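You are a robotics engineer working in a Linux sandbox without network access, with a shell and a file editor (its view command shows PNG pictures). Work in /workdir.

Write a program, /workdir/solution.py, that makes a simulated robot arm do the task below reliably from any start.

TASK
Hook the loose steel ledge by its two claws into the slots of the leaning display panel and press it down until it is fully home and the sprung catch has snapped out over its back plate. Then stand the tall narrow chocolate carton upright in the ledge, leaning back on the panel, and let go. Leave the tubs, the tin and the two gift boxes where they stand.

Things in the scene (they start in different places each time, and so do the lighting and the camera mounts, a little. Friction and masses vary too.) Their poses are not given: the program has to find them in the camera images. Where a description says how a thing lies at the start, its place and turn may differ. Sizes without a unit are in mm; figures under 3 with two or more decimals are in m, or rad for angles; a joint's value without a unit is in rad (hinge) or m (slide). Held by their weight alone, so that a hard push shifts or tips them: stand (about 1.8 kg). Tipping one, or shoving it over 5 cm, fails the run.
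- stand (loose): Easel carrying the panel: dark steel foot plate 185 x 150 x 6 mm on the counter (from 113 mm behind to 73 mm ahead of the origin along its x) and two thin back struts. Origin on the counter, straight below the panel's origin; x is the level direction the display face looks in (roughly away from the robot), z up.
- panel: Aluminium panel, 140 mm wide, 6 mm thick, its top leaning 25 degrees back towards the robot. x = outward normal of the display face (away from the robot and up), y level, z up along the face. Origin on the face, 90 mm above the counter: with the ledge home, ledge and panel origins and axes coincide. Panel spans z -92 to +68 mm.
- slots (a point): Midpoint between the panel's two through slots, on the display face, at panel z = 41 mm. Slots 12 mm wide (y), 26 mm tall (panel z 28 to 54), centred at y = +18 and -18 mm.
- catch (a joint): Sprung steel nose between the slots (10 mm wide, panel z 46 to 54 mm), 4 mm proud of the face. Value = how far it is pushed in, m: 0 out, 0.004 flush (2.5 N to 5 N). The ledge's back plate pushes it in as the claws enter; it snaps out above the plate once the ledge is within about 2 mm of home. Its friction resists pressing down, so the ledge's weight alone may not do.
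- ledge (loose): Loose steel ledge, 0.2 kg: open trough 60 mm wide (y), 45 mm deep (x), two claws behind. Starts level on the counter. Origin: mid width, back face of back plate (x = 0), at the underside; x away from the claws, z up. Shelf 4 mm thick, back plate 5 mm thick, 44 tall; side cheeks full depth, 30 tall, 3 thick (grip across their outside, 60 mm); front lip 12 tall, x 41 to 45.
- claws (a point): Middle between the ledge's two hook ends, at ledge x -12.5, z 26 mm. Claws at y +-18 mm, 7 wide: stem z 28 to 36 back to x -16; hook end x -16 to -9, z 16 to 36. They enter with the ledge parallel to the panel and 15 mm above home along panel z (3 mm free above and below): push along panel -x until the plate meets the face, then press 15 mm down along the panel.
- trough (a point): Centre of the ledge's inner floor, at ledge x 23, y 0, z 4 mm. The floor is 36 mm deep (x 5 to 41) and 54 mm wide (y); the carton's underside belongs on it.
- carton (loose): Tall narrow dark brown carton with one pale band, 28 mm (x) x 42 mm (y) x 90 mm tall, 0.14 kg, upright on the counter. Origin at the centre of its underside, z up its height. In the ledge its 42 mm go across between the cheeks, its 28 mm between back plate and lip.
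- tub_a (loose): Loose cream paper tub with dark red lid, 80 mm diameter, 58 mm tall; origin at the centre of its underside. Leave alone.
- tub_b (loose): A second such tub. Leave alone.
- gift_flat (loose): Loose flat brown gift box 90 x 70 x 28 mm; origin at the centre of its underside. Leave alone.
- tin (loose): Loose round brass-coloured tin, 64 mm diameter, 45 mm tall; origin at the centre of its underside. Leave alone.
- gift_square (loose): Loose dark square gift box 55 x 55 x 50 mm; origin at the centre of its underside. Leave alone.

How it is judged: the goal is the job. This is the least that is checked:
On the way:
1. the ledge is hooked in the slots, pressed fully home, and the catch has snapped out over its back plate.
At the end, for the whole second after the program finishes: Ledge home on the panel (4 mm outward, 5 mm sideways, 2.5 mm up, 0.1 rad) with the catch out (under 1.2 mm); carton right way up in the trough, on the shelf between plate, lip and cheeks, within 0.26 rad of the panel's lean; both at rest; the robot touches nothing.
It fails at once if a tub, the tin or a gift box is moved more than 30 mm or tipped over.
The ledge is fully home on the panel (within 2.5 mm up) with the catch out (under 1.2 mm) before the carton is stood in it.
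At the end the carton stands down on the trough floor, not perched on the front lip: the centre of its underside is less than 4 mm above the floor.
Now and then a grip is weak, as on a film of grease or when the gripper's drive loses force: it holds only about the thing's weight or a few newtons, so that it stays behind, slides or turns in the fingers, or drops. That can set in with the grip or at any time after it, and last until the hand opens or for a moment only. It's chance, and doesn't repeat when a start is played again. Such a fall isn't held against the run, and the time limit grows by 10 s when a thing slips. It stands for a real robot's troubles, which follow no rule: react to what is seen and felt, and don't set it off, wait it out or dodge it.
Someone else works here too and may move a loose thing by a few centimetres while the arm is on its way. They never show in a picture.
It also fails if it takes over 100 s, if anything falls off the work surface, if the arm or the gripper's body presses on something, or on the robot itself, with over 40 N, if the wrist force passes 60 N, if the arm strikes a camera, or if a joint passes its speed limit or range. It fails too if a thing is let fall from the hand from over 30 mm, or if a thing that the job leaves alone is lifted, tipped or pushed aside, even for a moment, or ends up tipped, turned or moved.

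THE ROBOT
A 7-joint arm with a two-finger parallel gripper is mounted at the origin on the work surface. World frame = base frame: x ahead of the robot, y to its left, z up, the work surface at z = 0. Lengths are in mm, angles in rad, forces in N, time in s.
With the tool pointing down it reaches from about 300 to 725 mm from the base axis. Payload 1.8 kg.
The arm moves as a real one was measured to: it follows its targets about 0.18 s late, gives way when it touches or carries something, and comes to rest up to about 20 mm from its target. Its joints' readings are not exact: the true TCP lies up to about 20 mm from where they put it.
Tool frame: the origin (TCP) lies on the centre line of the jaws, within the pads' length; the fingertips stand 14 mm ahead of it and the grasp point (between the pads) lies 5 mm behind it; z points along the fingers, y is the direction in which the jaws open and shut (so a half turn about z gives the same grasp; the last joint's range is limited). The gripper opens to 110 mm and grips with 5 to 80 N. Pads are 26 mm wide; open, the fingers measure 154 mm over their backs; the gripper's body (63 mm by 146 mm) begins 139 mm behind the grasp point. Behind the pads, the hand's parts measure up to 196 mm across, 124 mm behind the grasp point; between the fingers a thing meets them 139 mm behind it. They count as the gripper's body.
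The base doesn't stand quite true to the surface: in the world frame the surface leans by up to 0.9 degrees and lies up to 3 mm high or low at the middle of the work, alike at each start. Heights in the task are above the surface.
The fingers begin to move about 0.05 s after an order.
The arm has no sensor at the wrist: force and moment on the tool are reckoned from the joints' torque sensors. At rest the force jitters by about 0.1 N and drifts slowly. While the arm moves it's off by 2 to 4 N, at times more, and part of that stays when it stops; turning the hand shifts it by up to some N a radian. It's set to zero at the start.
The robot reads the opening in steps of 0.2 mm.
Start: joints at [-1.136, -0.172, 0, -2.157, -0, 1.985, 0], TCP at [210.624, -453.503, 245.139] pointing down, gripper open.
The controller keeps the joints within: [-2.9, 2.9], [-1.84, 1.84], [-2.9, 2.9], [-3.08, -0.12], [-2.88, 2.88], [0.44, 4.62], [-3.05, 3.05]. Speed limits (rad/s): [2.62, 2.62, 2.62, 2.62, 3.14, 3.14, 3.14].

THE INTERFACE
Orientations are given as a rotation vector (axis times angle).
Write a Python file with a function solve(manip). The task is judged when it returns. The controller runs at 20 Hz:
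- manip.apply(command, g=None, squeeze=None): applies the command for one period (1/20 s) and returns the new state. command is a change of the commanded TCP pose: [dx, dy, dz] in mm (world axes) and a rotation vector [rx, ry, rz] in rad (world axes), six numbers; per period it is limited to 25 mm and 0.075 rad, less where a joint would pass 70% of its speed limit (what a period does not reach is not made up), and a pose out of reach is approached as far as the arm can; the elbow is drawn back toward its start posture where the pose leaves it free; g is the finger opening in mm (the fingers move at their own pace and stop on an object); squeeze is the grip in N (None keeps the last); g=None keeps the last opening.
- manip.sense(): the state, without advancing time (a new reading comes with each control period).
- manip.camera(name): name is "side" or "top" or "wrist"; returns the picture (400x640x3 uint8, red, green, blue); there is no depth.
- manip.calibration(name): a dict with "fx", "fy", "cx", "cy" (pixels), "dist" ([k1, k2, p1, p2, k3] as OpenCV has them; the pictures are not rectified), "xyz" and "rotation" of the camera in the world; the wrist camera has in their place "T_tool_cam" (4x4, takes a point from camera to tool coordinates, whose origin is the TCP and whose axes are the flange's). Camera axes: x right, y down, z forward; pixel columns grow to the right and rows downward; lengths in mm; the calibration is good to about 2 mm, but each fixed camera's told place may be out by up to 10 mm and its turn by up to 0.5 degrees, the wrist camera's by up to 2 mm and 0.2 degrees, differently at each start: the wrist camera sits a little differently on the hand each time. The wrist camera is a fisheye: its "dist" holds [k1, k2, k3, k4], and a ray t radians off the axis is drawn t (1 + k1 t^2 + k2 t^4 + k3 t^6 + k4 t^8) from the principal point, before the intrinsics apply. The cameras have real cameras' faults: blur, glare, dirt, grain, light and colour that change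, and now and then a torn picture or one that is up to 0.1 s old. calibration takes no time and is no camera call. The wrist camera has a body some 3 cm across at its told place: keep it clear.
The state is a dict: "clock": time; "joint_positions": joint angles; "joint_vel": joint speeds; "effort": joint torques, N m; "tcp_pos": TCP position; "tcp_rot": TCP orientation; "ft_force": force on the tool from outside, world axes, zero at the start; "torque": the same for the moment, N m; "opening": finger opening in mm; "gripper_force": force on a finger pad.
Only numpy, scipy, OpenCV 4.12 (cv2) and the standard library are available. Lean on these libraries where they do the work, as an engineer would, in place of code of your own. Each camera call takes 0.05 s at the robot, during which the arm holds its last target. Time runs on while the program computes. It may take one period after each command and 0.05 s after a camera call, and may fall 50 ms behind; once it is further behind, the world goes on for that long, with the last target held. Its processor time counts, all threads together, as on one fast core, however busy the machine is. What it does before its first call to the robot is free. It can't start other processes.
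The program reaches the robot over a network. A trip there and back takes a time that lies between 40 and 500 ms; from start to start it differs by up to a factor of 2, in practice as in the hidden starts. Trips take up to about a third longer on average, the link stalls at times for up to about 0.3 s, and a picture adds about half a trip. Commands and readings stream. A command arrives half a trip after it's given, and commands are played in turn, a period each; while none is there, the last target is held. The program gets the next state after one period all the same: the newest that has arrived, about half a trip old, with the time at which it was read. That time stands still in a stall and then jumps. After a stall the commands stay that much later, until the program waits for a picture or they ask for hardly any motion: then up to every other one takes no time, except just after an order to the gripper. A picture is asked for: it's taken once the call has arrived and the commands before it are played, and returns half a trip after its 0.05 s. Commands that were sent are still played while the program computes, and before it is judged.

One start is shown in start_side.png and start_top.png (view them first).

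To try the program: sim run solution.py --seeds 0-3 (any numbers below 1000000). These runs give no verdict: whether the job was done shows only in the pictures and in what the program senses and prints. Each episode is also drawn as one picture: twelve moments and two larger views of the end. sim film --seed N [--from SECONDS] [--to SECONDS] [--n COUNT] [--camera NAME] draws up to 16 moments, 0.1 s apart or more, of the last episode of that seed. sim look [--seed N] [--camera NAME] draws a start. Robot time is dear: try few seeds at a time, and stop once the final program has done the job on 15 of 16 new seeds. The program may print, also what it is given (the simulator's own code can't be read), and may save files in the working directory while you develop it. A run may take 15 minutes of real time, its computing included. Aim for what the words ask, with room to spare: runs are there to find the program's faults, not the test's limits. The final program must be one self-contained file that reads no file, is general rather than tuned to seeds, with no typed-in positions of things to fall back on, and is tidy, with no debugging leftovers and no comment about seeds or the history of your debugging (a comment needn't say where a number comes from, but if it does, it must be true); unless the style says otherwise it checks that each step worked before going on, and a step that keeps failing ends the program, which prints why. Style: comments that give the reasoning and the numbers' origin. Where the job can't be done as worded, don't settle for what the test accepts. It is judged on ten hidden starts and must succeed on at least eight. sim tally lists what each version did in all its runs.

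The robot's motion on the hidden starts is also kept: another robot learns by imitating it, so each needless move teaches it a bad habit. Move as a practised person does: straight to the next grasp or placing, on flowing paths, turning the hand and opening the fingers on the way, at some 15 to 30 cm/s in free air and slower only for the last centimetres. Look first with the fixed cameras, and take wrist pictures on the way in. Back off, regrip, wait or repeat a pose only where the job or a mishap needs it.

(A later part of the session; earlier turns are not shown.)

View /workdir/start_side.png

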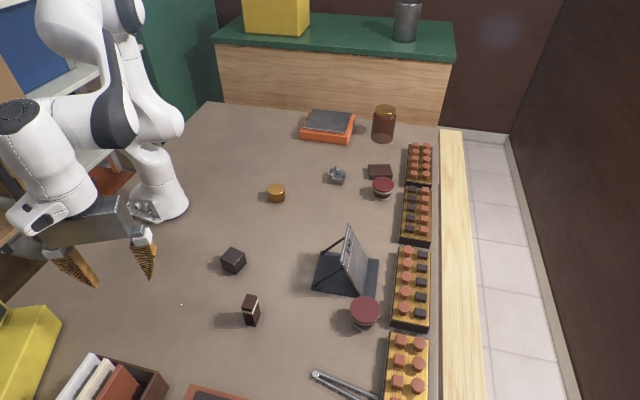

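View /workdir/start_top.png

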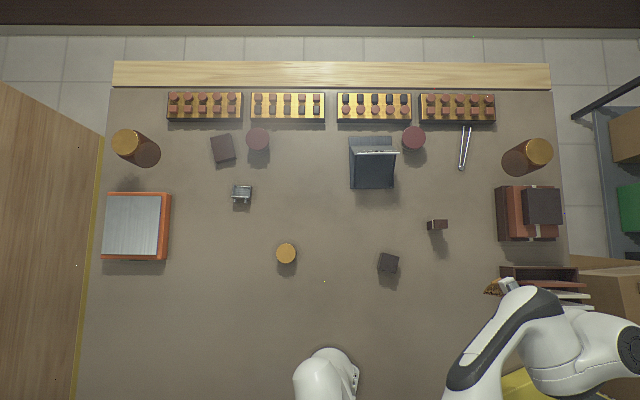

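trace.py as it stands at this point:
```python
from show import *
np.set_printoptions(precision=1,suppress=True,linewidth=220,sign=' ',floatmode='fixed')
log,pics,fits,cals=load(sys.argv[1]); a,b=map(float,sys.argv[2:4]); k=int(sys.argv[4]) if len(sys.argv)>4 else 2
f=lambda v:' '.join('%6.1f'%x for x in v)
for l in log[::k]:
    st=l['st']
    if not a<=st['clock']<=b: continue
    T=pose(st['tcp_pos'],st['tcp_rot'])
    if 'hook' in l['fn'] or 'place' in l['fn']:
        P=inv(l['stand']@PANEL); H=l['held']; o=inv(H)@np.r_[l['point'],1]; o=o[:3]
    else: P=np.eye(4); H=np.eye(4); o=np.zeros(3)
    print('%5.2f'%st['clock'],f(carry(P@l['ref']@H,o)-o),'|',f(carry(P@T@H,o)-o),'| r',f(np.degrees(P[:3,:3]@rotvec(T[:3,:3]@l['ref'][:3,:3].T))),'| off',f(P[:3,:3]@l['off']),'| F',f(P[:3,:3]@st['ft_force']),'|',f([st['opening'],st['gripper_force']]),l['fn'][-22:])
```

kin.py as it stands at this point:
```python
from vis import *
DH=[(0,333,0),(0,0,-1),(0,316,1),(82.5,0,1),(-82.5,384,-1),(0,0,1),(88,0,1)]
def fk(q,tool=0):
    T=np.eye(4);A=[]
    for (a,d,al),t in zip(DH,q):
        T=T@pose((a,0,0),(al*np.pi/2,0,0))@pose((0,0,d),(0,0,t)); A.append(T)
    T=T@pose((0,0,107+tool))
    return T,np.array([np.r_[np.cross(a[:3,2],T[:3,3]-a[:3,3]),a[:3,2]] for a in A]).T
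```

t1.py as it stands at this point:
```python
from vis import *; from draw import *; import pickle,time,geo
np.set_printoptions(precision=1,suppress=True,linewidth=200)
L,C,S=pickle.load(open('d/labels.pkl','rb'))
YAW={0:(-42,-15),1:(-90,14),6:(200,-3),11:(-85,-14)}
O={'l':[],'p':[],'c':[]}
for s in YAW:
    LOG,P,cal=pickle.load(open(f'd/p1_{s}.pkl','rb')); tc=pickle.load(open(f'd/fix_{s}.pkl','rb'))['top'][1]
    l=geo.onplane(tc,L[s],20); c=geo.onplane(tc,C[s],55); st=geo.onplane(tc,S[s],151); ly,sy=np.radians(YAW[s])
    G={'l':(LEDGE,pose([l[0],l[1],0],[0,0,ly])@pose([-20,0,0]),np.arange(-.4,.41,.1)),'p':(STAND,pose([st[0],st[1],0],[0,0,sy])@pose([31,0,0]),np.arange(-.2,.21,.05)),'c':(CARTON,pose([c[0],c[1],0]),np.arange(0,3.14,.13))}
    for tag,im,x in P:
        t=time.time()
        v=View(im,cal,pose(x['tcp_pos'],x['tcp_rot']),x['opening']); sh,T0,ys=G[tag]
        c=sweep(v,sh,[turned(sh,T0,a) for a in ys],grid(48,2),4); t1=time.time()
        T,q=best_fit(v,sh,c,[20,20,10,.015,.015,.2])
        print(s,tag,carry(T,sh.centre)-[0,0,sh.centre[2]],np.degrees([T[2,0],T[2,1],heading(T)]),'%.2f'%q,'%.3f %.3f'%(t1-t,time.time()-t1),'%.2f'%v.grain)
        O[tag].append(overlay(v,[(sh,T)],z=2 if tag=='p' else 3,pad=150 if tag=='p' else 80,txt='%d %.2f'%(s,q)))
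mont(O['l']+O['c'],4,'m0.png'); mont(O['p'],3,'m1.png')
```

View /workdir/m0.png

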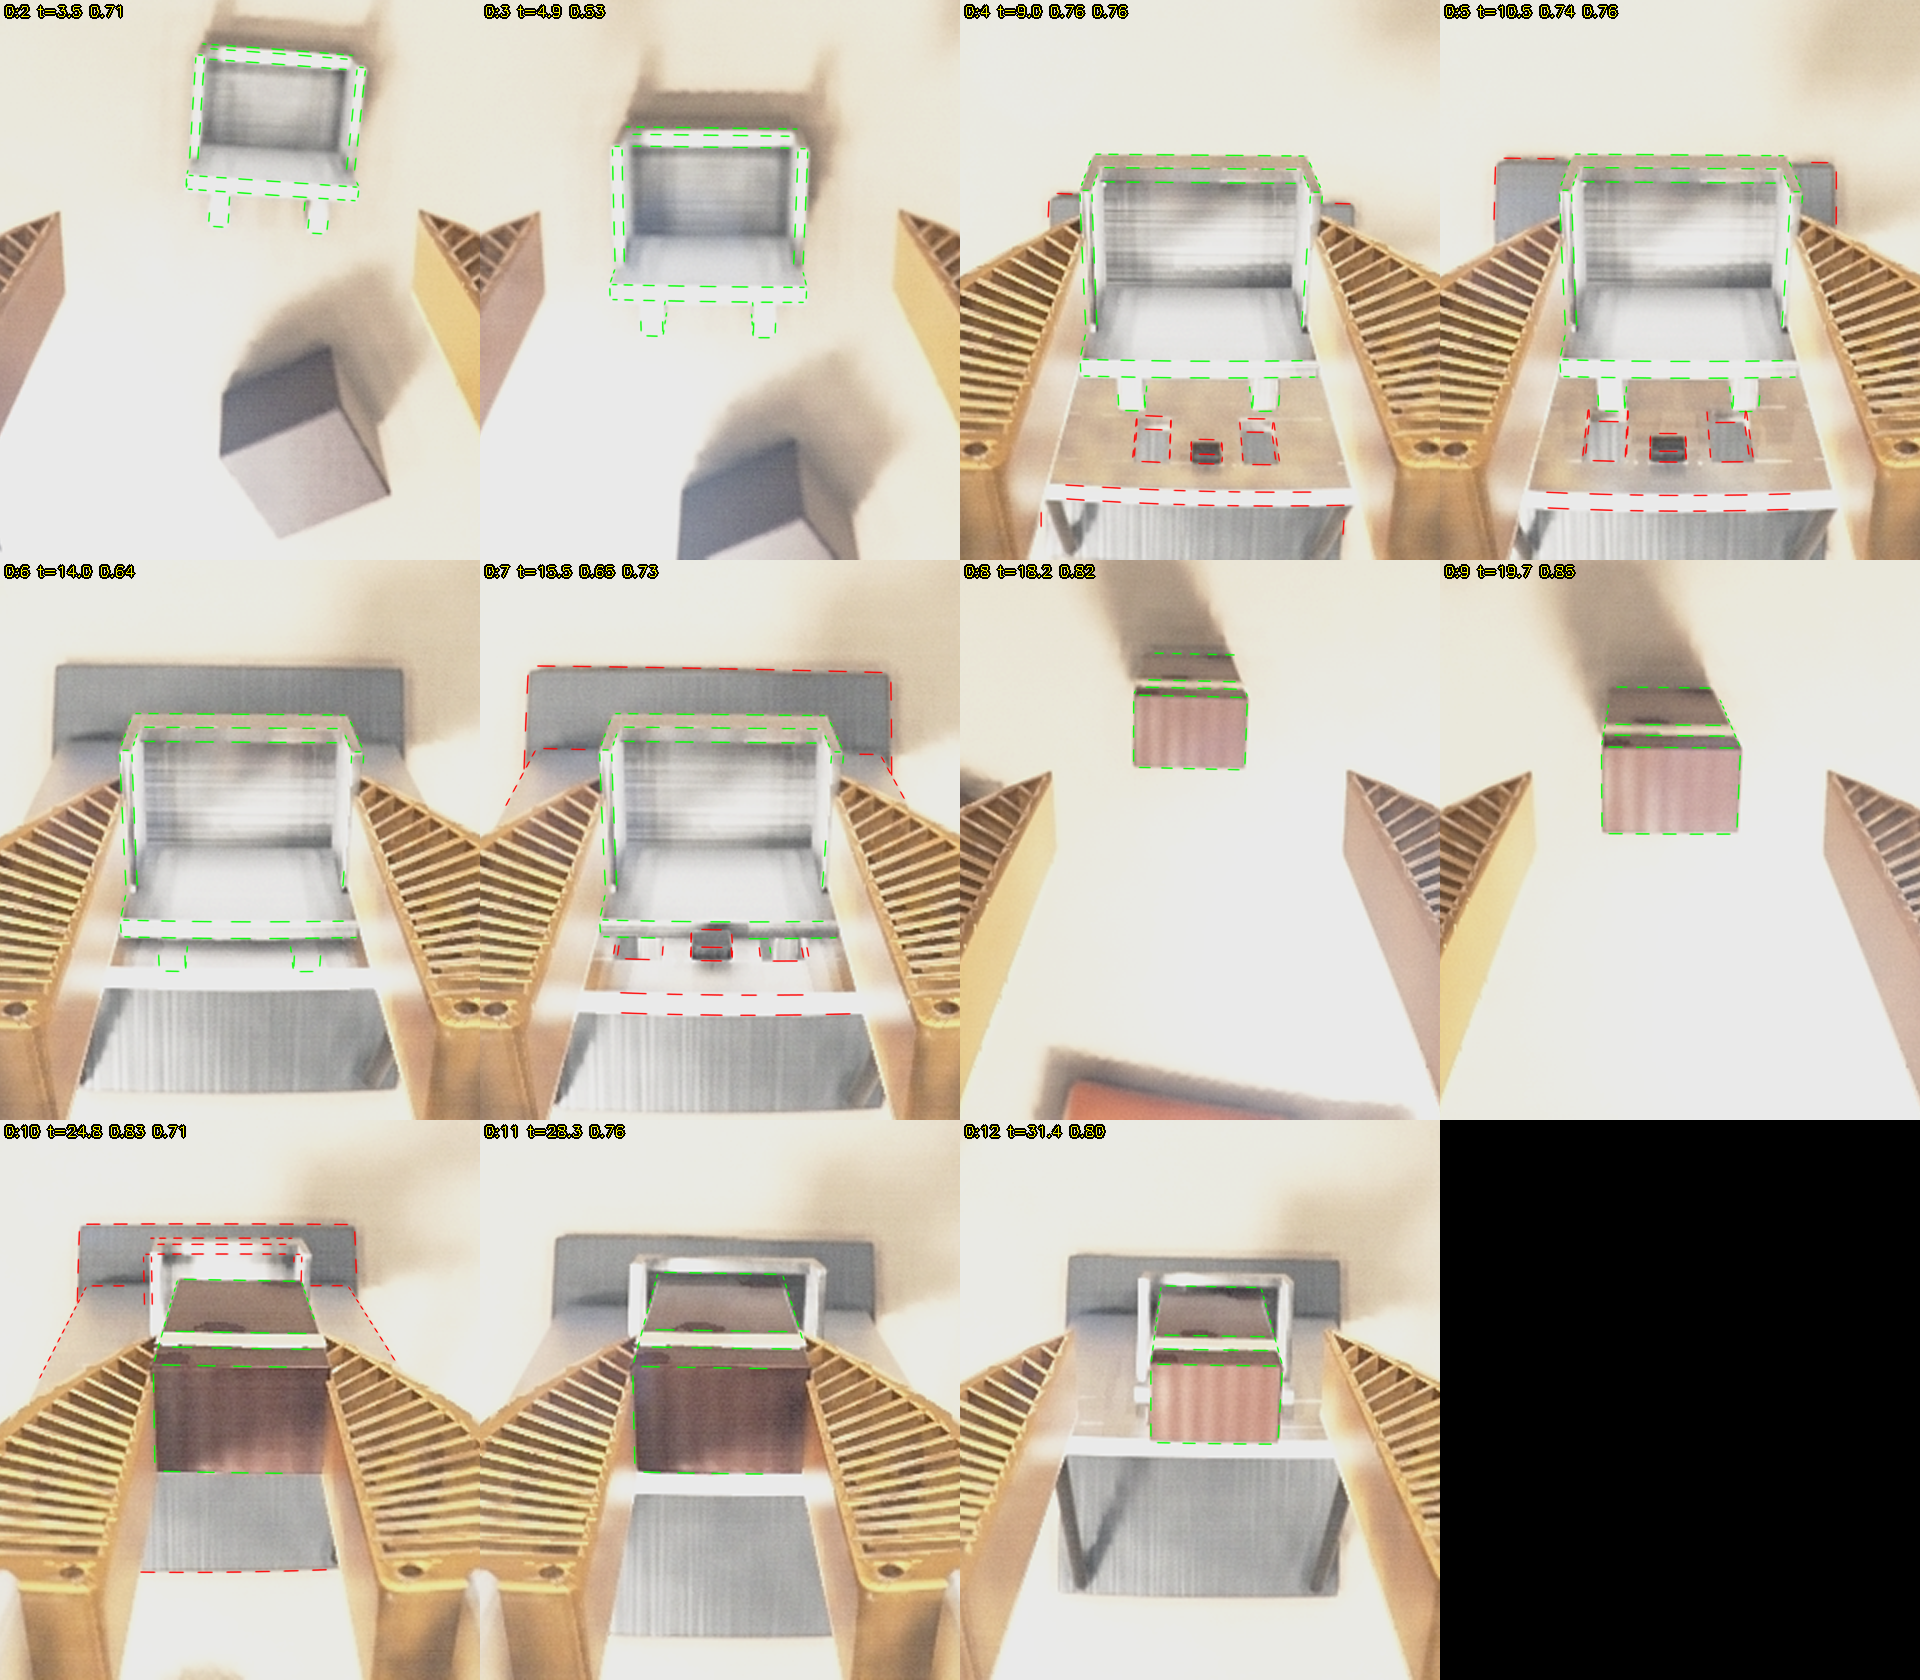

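```bash
cd /workdir; python3 trace.py 0 12.3 16.3 2 | cut -c1-150; cat > ident.py <<'E'
from kin import *; import pickle
from scipy.optimize import least_squares
np.set_printoptions(precision=3,suppress=True,linewidth=220)
def plot(series,f,W=1800,H=200):
    ims=[]
    for name,t,ys,r in series:
        im=np.full((H,W,3),255,np.uint8); cv2.line(im,(0,H//2),(W,H//2),(200,200,200),1); cv2.line(im,(0,0),(W,0),(0,0,0),1)
        for y,c in zip(ys,[(255,0,0),(0,0,255),(0,160,0)]):
            cv2.polylines(im,[np.c_[t/t.max()*W,H/2-np.clip(y/r,-1,1)*H/2].astype(np.int32)],False,c,1,cv2.LINE_AA)
        cv2.putText(im,f'{name} +-{r}',(3,15),0,.5,(0,0,0),1); ims.append(im)
    cv2.imwrite(f,np.vstack(ims))
if __name__=='__main__':
    LOG,P,cal=pickle.load(open(f'd/p1_1.pkl','rb'))
    t=np.array([l[2]['clock'] for l in LOG]); E=[];V=[]
    for i,(p,R,x) in enumerate(LOG):
        p,R,_=LOG[max(0,i-6)]
        T,J=fk(x['joint_positions'],227.2); e=np.r_[p-x['tcp_pos'],rotvec(R@rot(x['tcp_rot']).T)]
        E.append(np.linalg.pinv(J)@e); V.append(x['joint_vel'])
    E=np.array(E);V=np.array(V)
    plot([(f'j{i+1}',t,[E[:,i]*1000,np.tanh(V[:,i]/.1)*20],30) for i in range(7)],'m0.png')
E
python3 ident.py
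```

View /workdir/m0.png

```text
12.33   21.0   -0.0   15.0 |   22.3    0.2   13.7 | r   -0.3    1.9    0.6 | off    4.3   -0.4   13.1 | F   -6.4   -0.7   -1.4 |   57.7   50.0 hook/se
12.43   20.9   -0.0   15.0 |   22.1    0.3   14.4 | r   -0.3    1.9    0.6 | off    4.0   -0.4   13.4 | F   -6.5   -1.4   -2.7 |   57.7   50.0 hook/mo
12.50   20.1   -0.0   15.0 |   22.0    0.3   14.8 | r   -0.2    1.9    0.6 | off    4.0   -0.5   13.6 | F   -4.5   -1.1   -3.0 |   57.7   50.0 hook/mo
12.63   17.6   -0.0   15.0 |   21.7    0.4   15.6 | r   -0.2    1.8    0.7 | off    4.0   -0.6   13.5 | F   -5.8   -1.4   -2.8 |   57.7   50.0 hook/mo
12.72   14.4   -0.0   15.0 |   21.4    0.4   16.0 | r   -0.2    1.8    0.7 | off    4.0   -0.8   13.3 | F   -5.4   -1.3   -3.1 |   57.7   50.0 hook/mo
12.82   11.1    0.0   15.0 |   20.6    0.2   16.2 | r   -0.2    1.8    0.7 | off    4.0   -0.9   13.0 | F   -4.0   -1.1   -3.2 |   57.7   50.0 hook/mo
12.93    7.8   -0.0   15.0 |   18.5   -0.2   16.3 | r   -0.3    1.9    0.8 | off    4.0   -0.9   12.7 | F   -4.5   -2.9   -2.0 |   57.7   50.0 hook/mo
13.04    4.5   -0.0   15.0 |   15.2   -0.7   16.1 | r   -0.4    2.0    0.8 | off    4.0   -0.8   12.3 | F   -4.2   -2.5   -2.7 |   57.7   50.0 hook/mo
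13.13    1.2   -0.0   15.0 |   12.1   -0.8   15.8 | r   -0.4    2.0    0.8 | off    4.0   -0.6   12.1 | F   -5.4   -2.9   -1.8 |   57.7   50.0 hook/mo
13.23   -2.1   -0.0   15.0 |    8.5   -0.8   15.5 | r   -0.4    2.0    0.8 | off    4.0   -0.4   11.8 | F   -5.1   -3.0   -2.1 |   57.7   50.0 hook/mo
13.34   -5.0   -0.0   15.0 |    4.7   -0.8   15.1 | r   -0.4    2.0    0.8 | off    4.0   -0.2   11.7 | F   -7.1   -2.8   -0.3 |   57.7   50.0 hook/mo
13.42   -6.7   -0.0   15.0 |    3.5   -0.7   15.1 | r   -0.4    1.9    0.9 | off    4.0    0.0   11.7 | F   -4.9   -1.8   -2.2 |   57.7   50.0 hook/mo
13.53   -7.0   -0.0   15.0 |    3.8   -0.6   15.2 | r   -0.3    1.5    0.8 | off    4.0    0.2   11.7 | F   -4.5   -1.3   -1.6 |   57.7   50.0 hook/mo
13.62   -7.0   -0.0   15.0 |    2.9   -0.6   15.2 | r   -0.2    1.4    0.8 | off    4.0    0.3   11.7 | F   -2.5   -3.4   -3.8 |   57.7   50.0 hook
13.73   -7.0   -0.0   15.0 |    1.9   -0.5   15.2 | r   -0.2    1.3    0.7 | off    4.0    0.3   11.7 | F   -1.0   -3.0   -5.4 |   57.7   50.0 hook
14.13   -6.8   -0.2   15.1 |    2.3   -0.7   15.4 | r   -0.2    1.2    0.7 | off    4.0    0.3   11.7 | F   -2.4   -1.9   -3.8 |   57.7   50.0 hook/mo
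14.23   -6.7   -0.2   13.9 |    2.3   -0.7   15.4 | r   -0.2    1.2    0.7 | off    4.0    0.3   11.7 | F   -2.4   -2.0   -3.7 |   57.7   50.0 hook/mo
14.33   -6.6   -0.2   11.1 |    2.3   -0.7   15.4 | r   -0.2    1.1    0.7 | off    4.0    0.3   11.7 | F   -2.4   -2.0   -3.8 |   57.7   50.0 hook/mo
14.43   -6.5   -0.2    7.8 |    2.3   -0.7   15.4 | r   -0.2    1.0    0.7 | off    4.0    0.3   11.7 | F   -2.2   -2.4   -3.9 |   57.7   50.0 hook/mo
14.53   -6.4   -0.1    4.4 |    2.5   -0.7   15.3 | r   -0.2    0.9    0.7 | off    4.0    0.3   11.7 | F   -2.4   -2.6   -2.0 |   57.7   50.0 hook/mo
14.62   -6.3   -0.1    1.1 |    2.9   -0.7   15.2 | r   -0.3    0.7    0.8 | off    4.0    0.3   11.7 | F   -3.2   -3.2   -1.6 |   57.7   50.0 hook/mo
14.72   -6.2   -0.1   -2.2 |    3.3   -0.7   15.1 | r   -0.3    0.6    0.8 | off    4.0    0.3   11.7 | F   -4.2   -1.6   -1.5 |   57.7   50.0 hook/mo
14.83   -6.1   -0.0   -5.4 |    3.3   -0.8   14.5 | r   -0.3    0.3    0.8 | off    4.0    0.3   11.7 | F   -3.0   -2.5   -0.1 |   57.7   50.0 hook/mo
14.93   -6.0   -0.0   -7.5 |    3.0   -0.9   13.4 | r   -0.3    0.3    0.8 | off    4.0    0.3   11.7 | F   -3.4   -2.3    3.2 |   57.7   50.0 hook/mo
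15.03   -6.0    0.0   -8.0 |    2.4   -1.1   11.5 | r   -0.3    0.3    0.8 | off    4.0    0.3   11.7 | F   -3.1   -1.4    0.4 |   57.7   50.0 hook/mo
15.14   -6.0    0.0   -8.0 |    2.1   -1.5    7.7 | r   -0.2    0.2    0.7 | off    4.0    0.3   11.7 | F   -4.2   -2.9    1.1 |   57.7   50.0 hook
15.23   -6.0    0.0   -8.0 |    1.7   -1.6    4.9 | r   -0.1    0.2    0.7 | off    4.0    0.3   11.7 | F   -1.4   -1.7    0.8 |   57.7   50.0 hook
15.70    1.3   -2.4    2.4 |    1.3   -2.4    2.4 | r   -0.0    0.5    0.6 | off    4.0    0.4   11.7 | F   -5.1   -3.8    3.9 |   57.7   50.0 hook
15.80    1.3   -2.4    2.4 |    1.3   -2.4    2.4 | r   -0.0    0.5    0.6 | off    4.0    0.4   11.7 | F   -5.2   -3.7    3.7 |   57.7   50.0 hook
15.90    1.3   -2.4    2.4 |    1.2   -2.3    2.4 | r   -0.0    0.5    0.6 | off    4.0    0.4   11.7 | F   -6.1   -1.7    0.3 |   71.3    0.0 hook
16.01  554.2   50.3  128.2 |  554.6   50.7  128.6 | r   -0.2    0.5    0.6 | off   -1.6    0.7   12.2 | F   -5.7    0.5   -2.1 |   77.3    0.0 grasp/t
16.08  554.2   50.3  129.9 |  554.8   50.6  129.2 | r   -0.2    0.3    0.9 | off   -1.7    0.5   12.0 | F   -4.9    0.4   -2.9 |   77.8    0.0 grasp/t
16.19  554.2   51.1  136.2 |  555.1   50.6  129.8 | r   -0.3   -0.3    2.3 | off   -1.9    0.4   11.8 | F   -4.8   -0.7   -3.5 |   80.6    0.0 grasp/t
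16.29  554.4   56.1  148.7 |  555.2   50.6  130.0 | r   -0.7   -1.4    5.2 | off   -2.2    0.4   11.8 | F   -5.9   -0.4   -2.7 |   81.9    0.0 grasp/t
```

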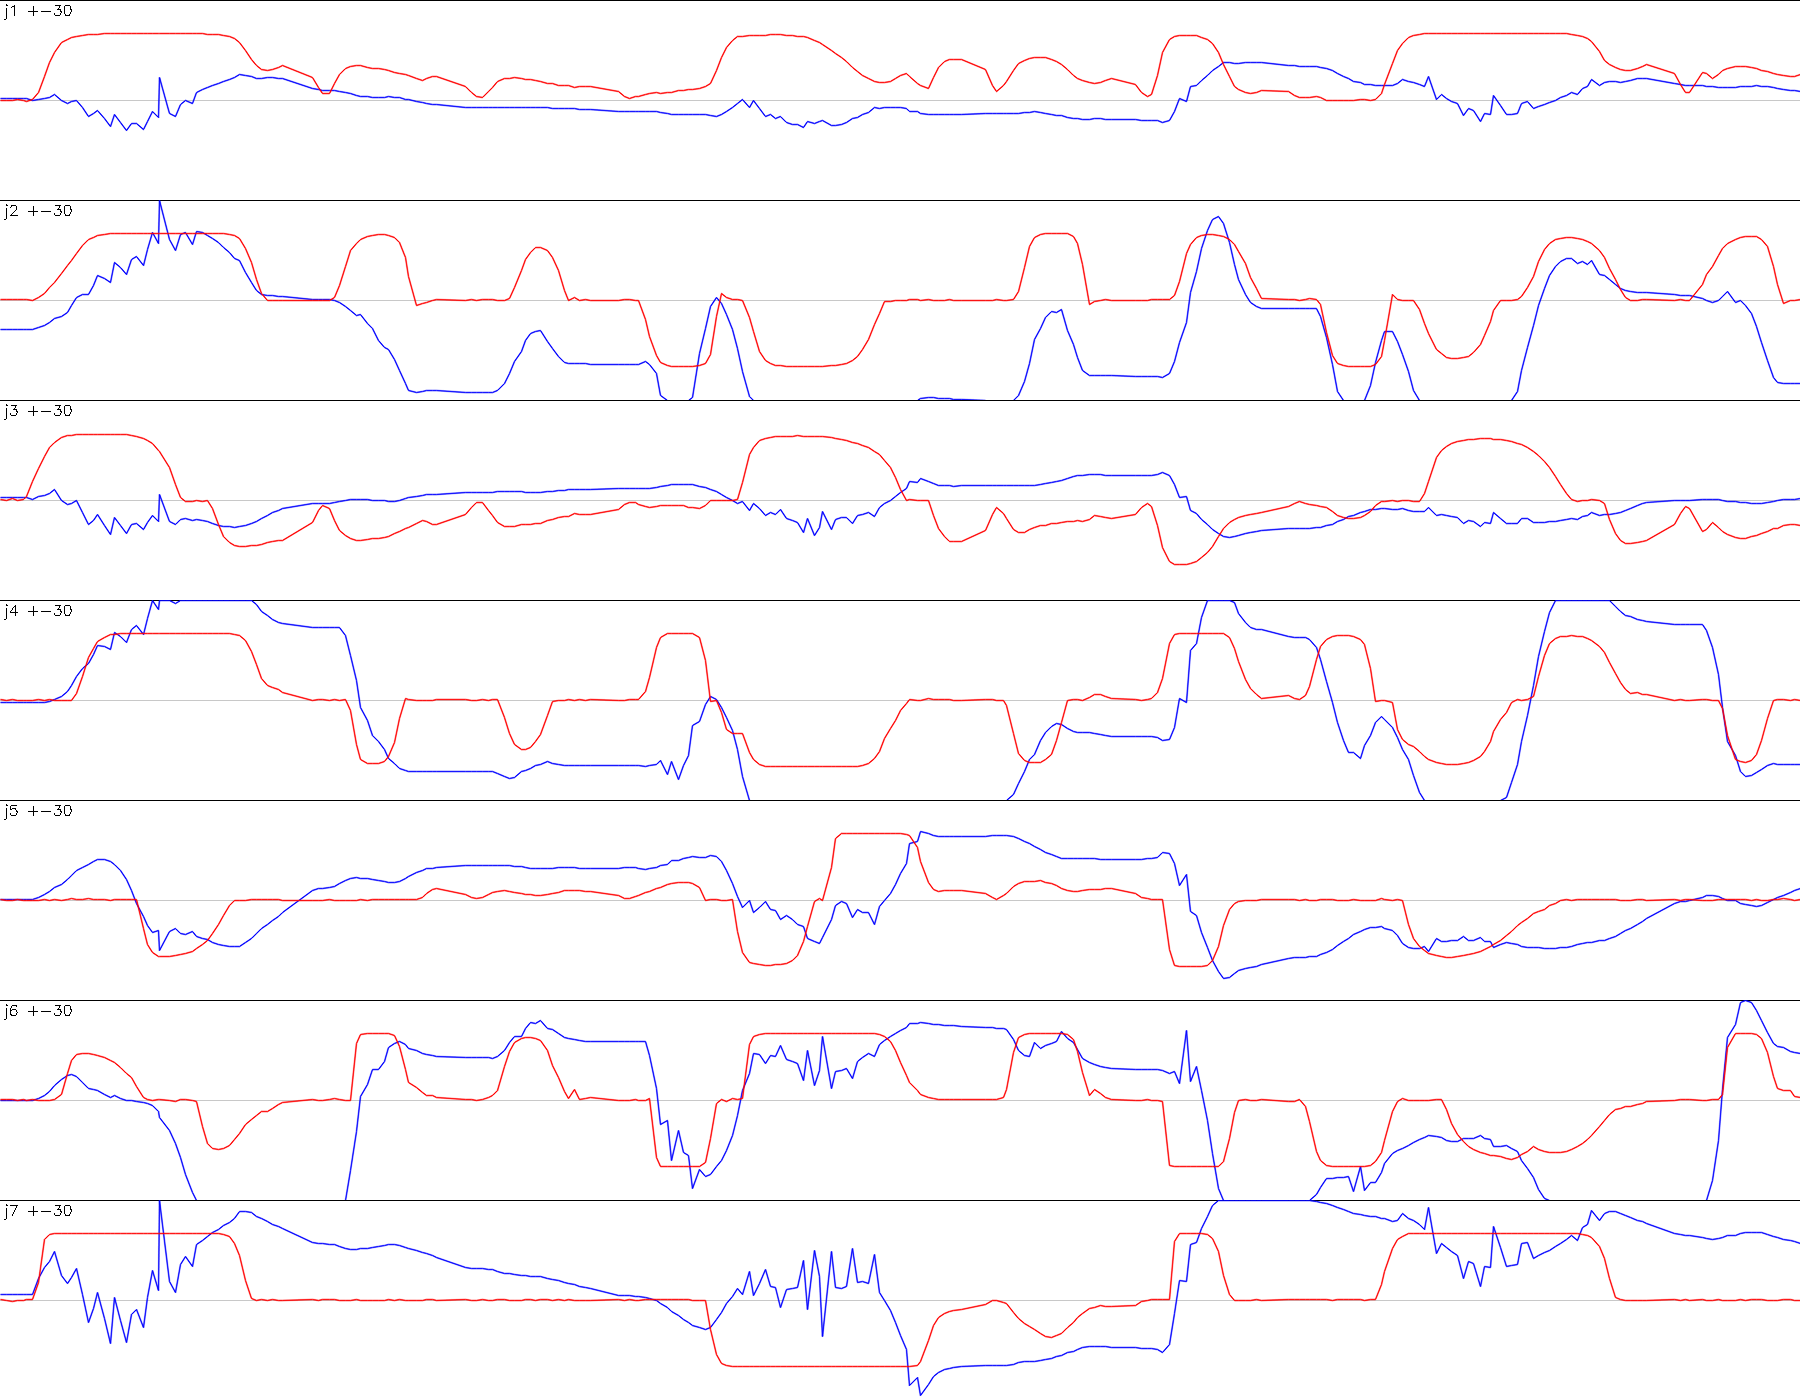

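```bash
cd /workdir; cat > ident2.py <<'E'
from ident import *
D=[]
for s in 0,1,6,11:
    LOG,P,cal=pickle.load(open(f'd/p1_{s}.pkl','rb')); sg=np.zeros(7); qp=LOG[0][2]['joint_positions']
    for i,(p,R,x) in enumerate(LOG):
        q=x['joint_positions']; sg=np.clip(sg+(q-qp)/.001,-1,1); qp=q
        p,R,_=LOG[max(0,i-6)]
        T,J=fk(q,227.2); e=np.r_[p-x['tcp_pos'],rotvec(R@rot(x['tcp_rot']).T)]
        Jf=fk(q,0)[1]; Jf[:3]/=1000
        v=np.linalg.norm(LOG[i][0]-LOG[max(0,i-10)][0])+300*np.linalg.norm(rotvec(LOG[i][1]@LOG[max(0,i-10)][1].T))
        D.append((s,x['clock'],J,Jf,e,sg.copy(),x['joint_vel'],x['effort'],v))
S,t,J,Jf,e,sg,V,eff,v=[np.array(a) for a in zip(*D)]
Kq=np.array([40,30,50,25,35,25,10.]);Kx=np.array([750,750,750,15,15,15.])
def pred(p):
    K=np.diag(Kq)+np.einsum('nai,a,naj->nij',Jf,Kx*np.repeat(p[7:9],3),Jf)
    tau=p[:7]*sg+p[9]*Jf[:,2]+p[10]*eff
    return np.einsum('nai,ni->na',J,np.linalg.solve(K,tau[...,None])[...,0]),K
W=np.array([1,1,1,200,200,200]); m=(v<12)&(t>1)
r=least_squares(lambda p:((pred(p)[0]-e)*W)[m].ravel(),np.r_[[.5]*7,1,1,5,0],loss='soft_l1')
print(m.sum(),r.x); E,K=pred(r.x); print('before',(e*W)[m].std(0),'after',((E-e)*W)[m].std(0))
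i=np.flatnonzero((S==0)&(t>9))[0]; Jm=J[i].copy(); Jm[:3]/=1000; print('compliance mm/N',(Jm@inv(K[i])@Jm.T)[:3,:3]*1000)
k=S==1
plot([(f'{i}',t[k],[(e*W)[k,i],(E*W)[k,i],m[k]*5],15) for i in range(6)],'m0.png')
E
python3 ident2.py
```

View /workdir/m0.png

```text
278 [ 0.374  0.708 -0.861  1.11   0.406  0.723  0.543  1.757  1.973  2.058  0.131]
before [2.622 2.469 2.572 2.226 3.08  2.475] after [1.967 1.433 2.29  0.881 0.797 0.887]
compliance mm/N [[ 1.187  0.253  0.491]
 [ 0.253  1.243 -0.022]
 [ 0.491 -0.022  0.952]]
```

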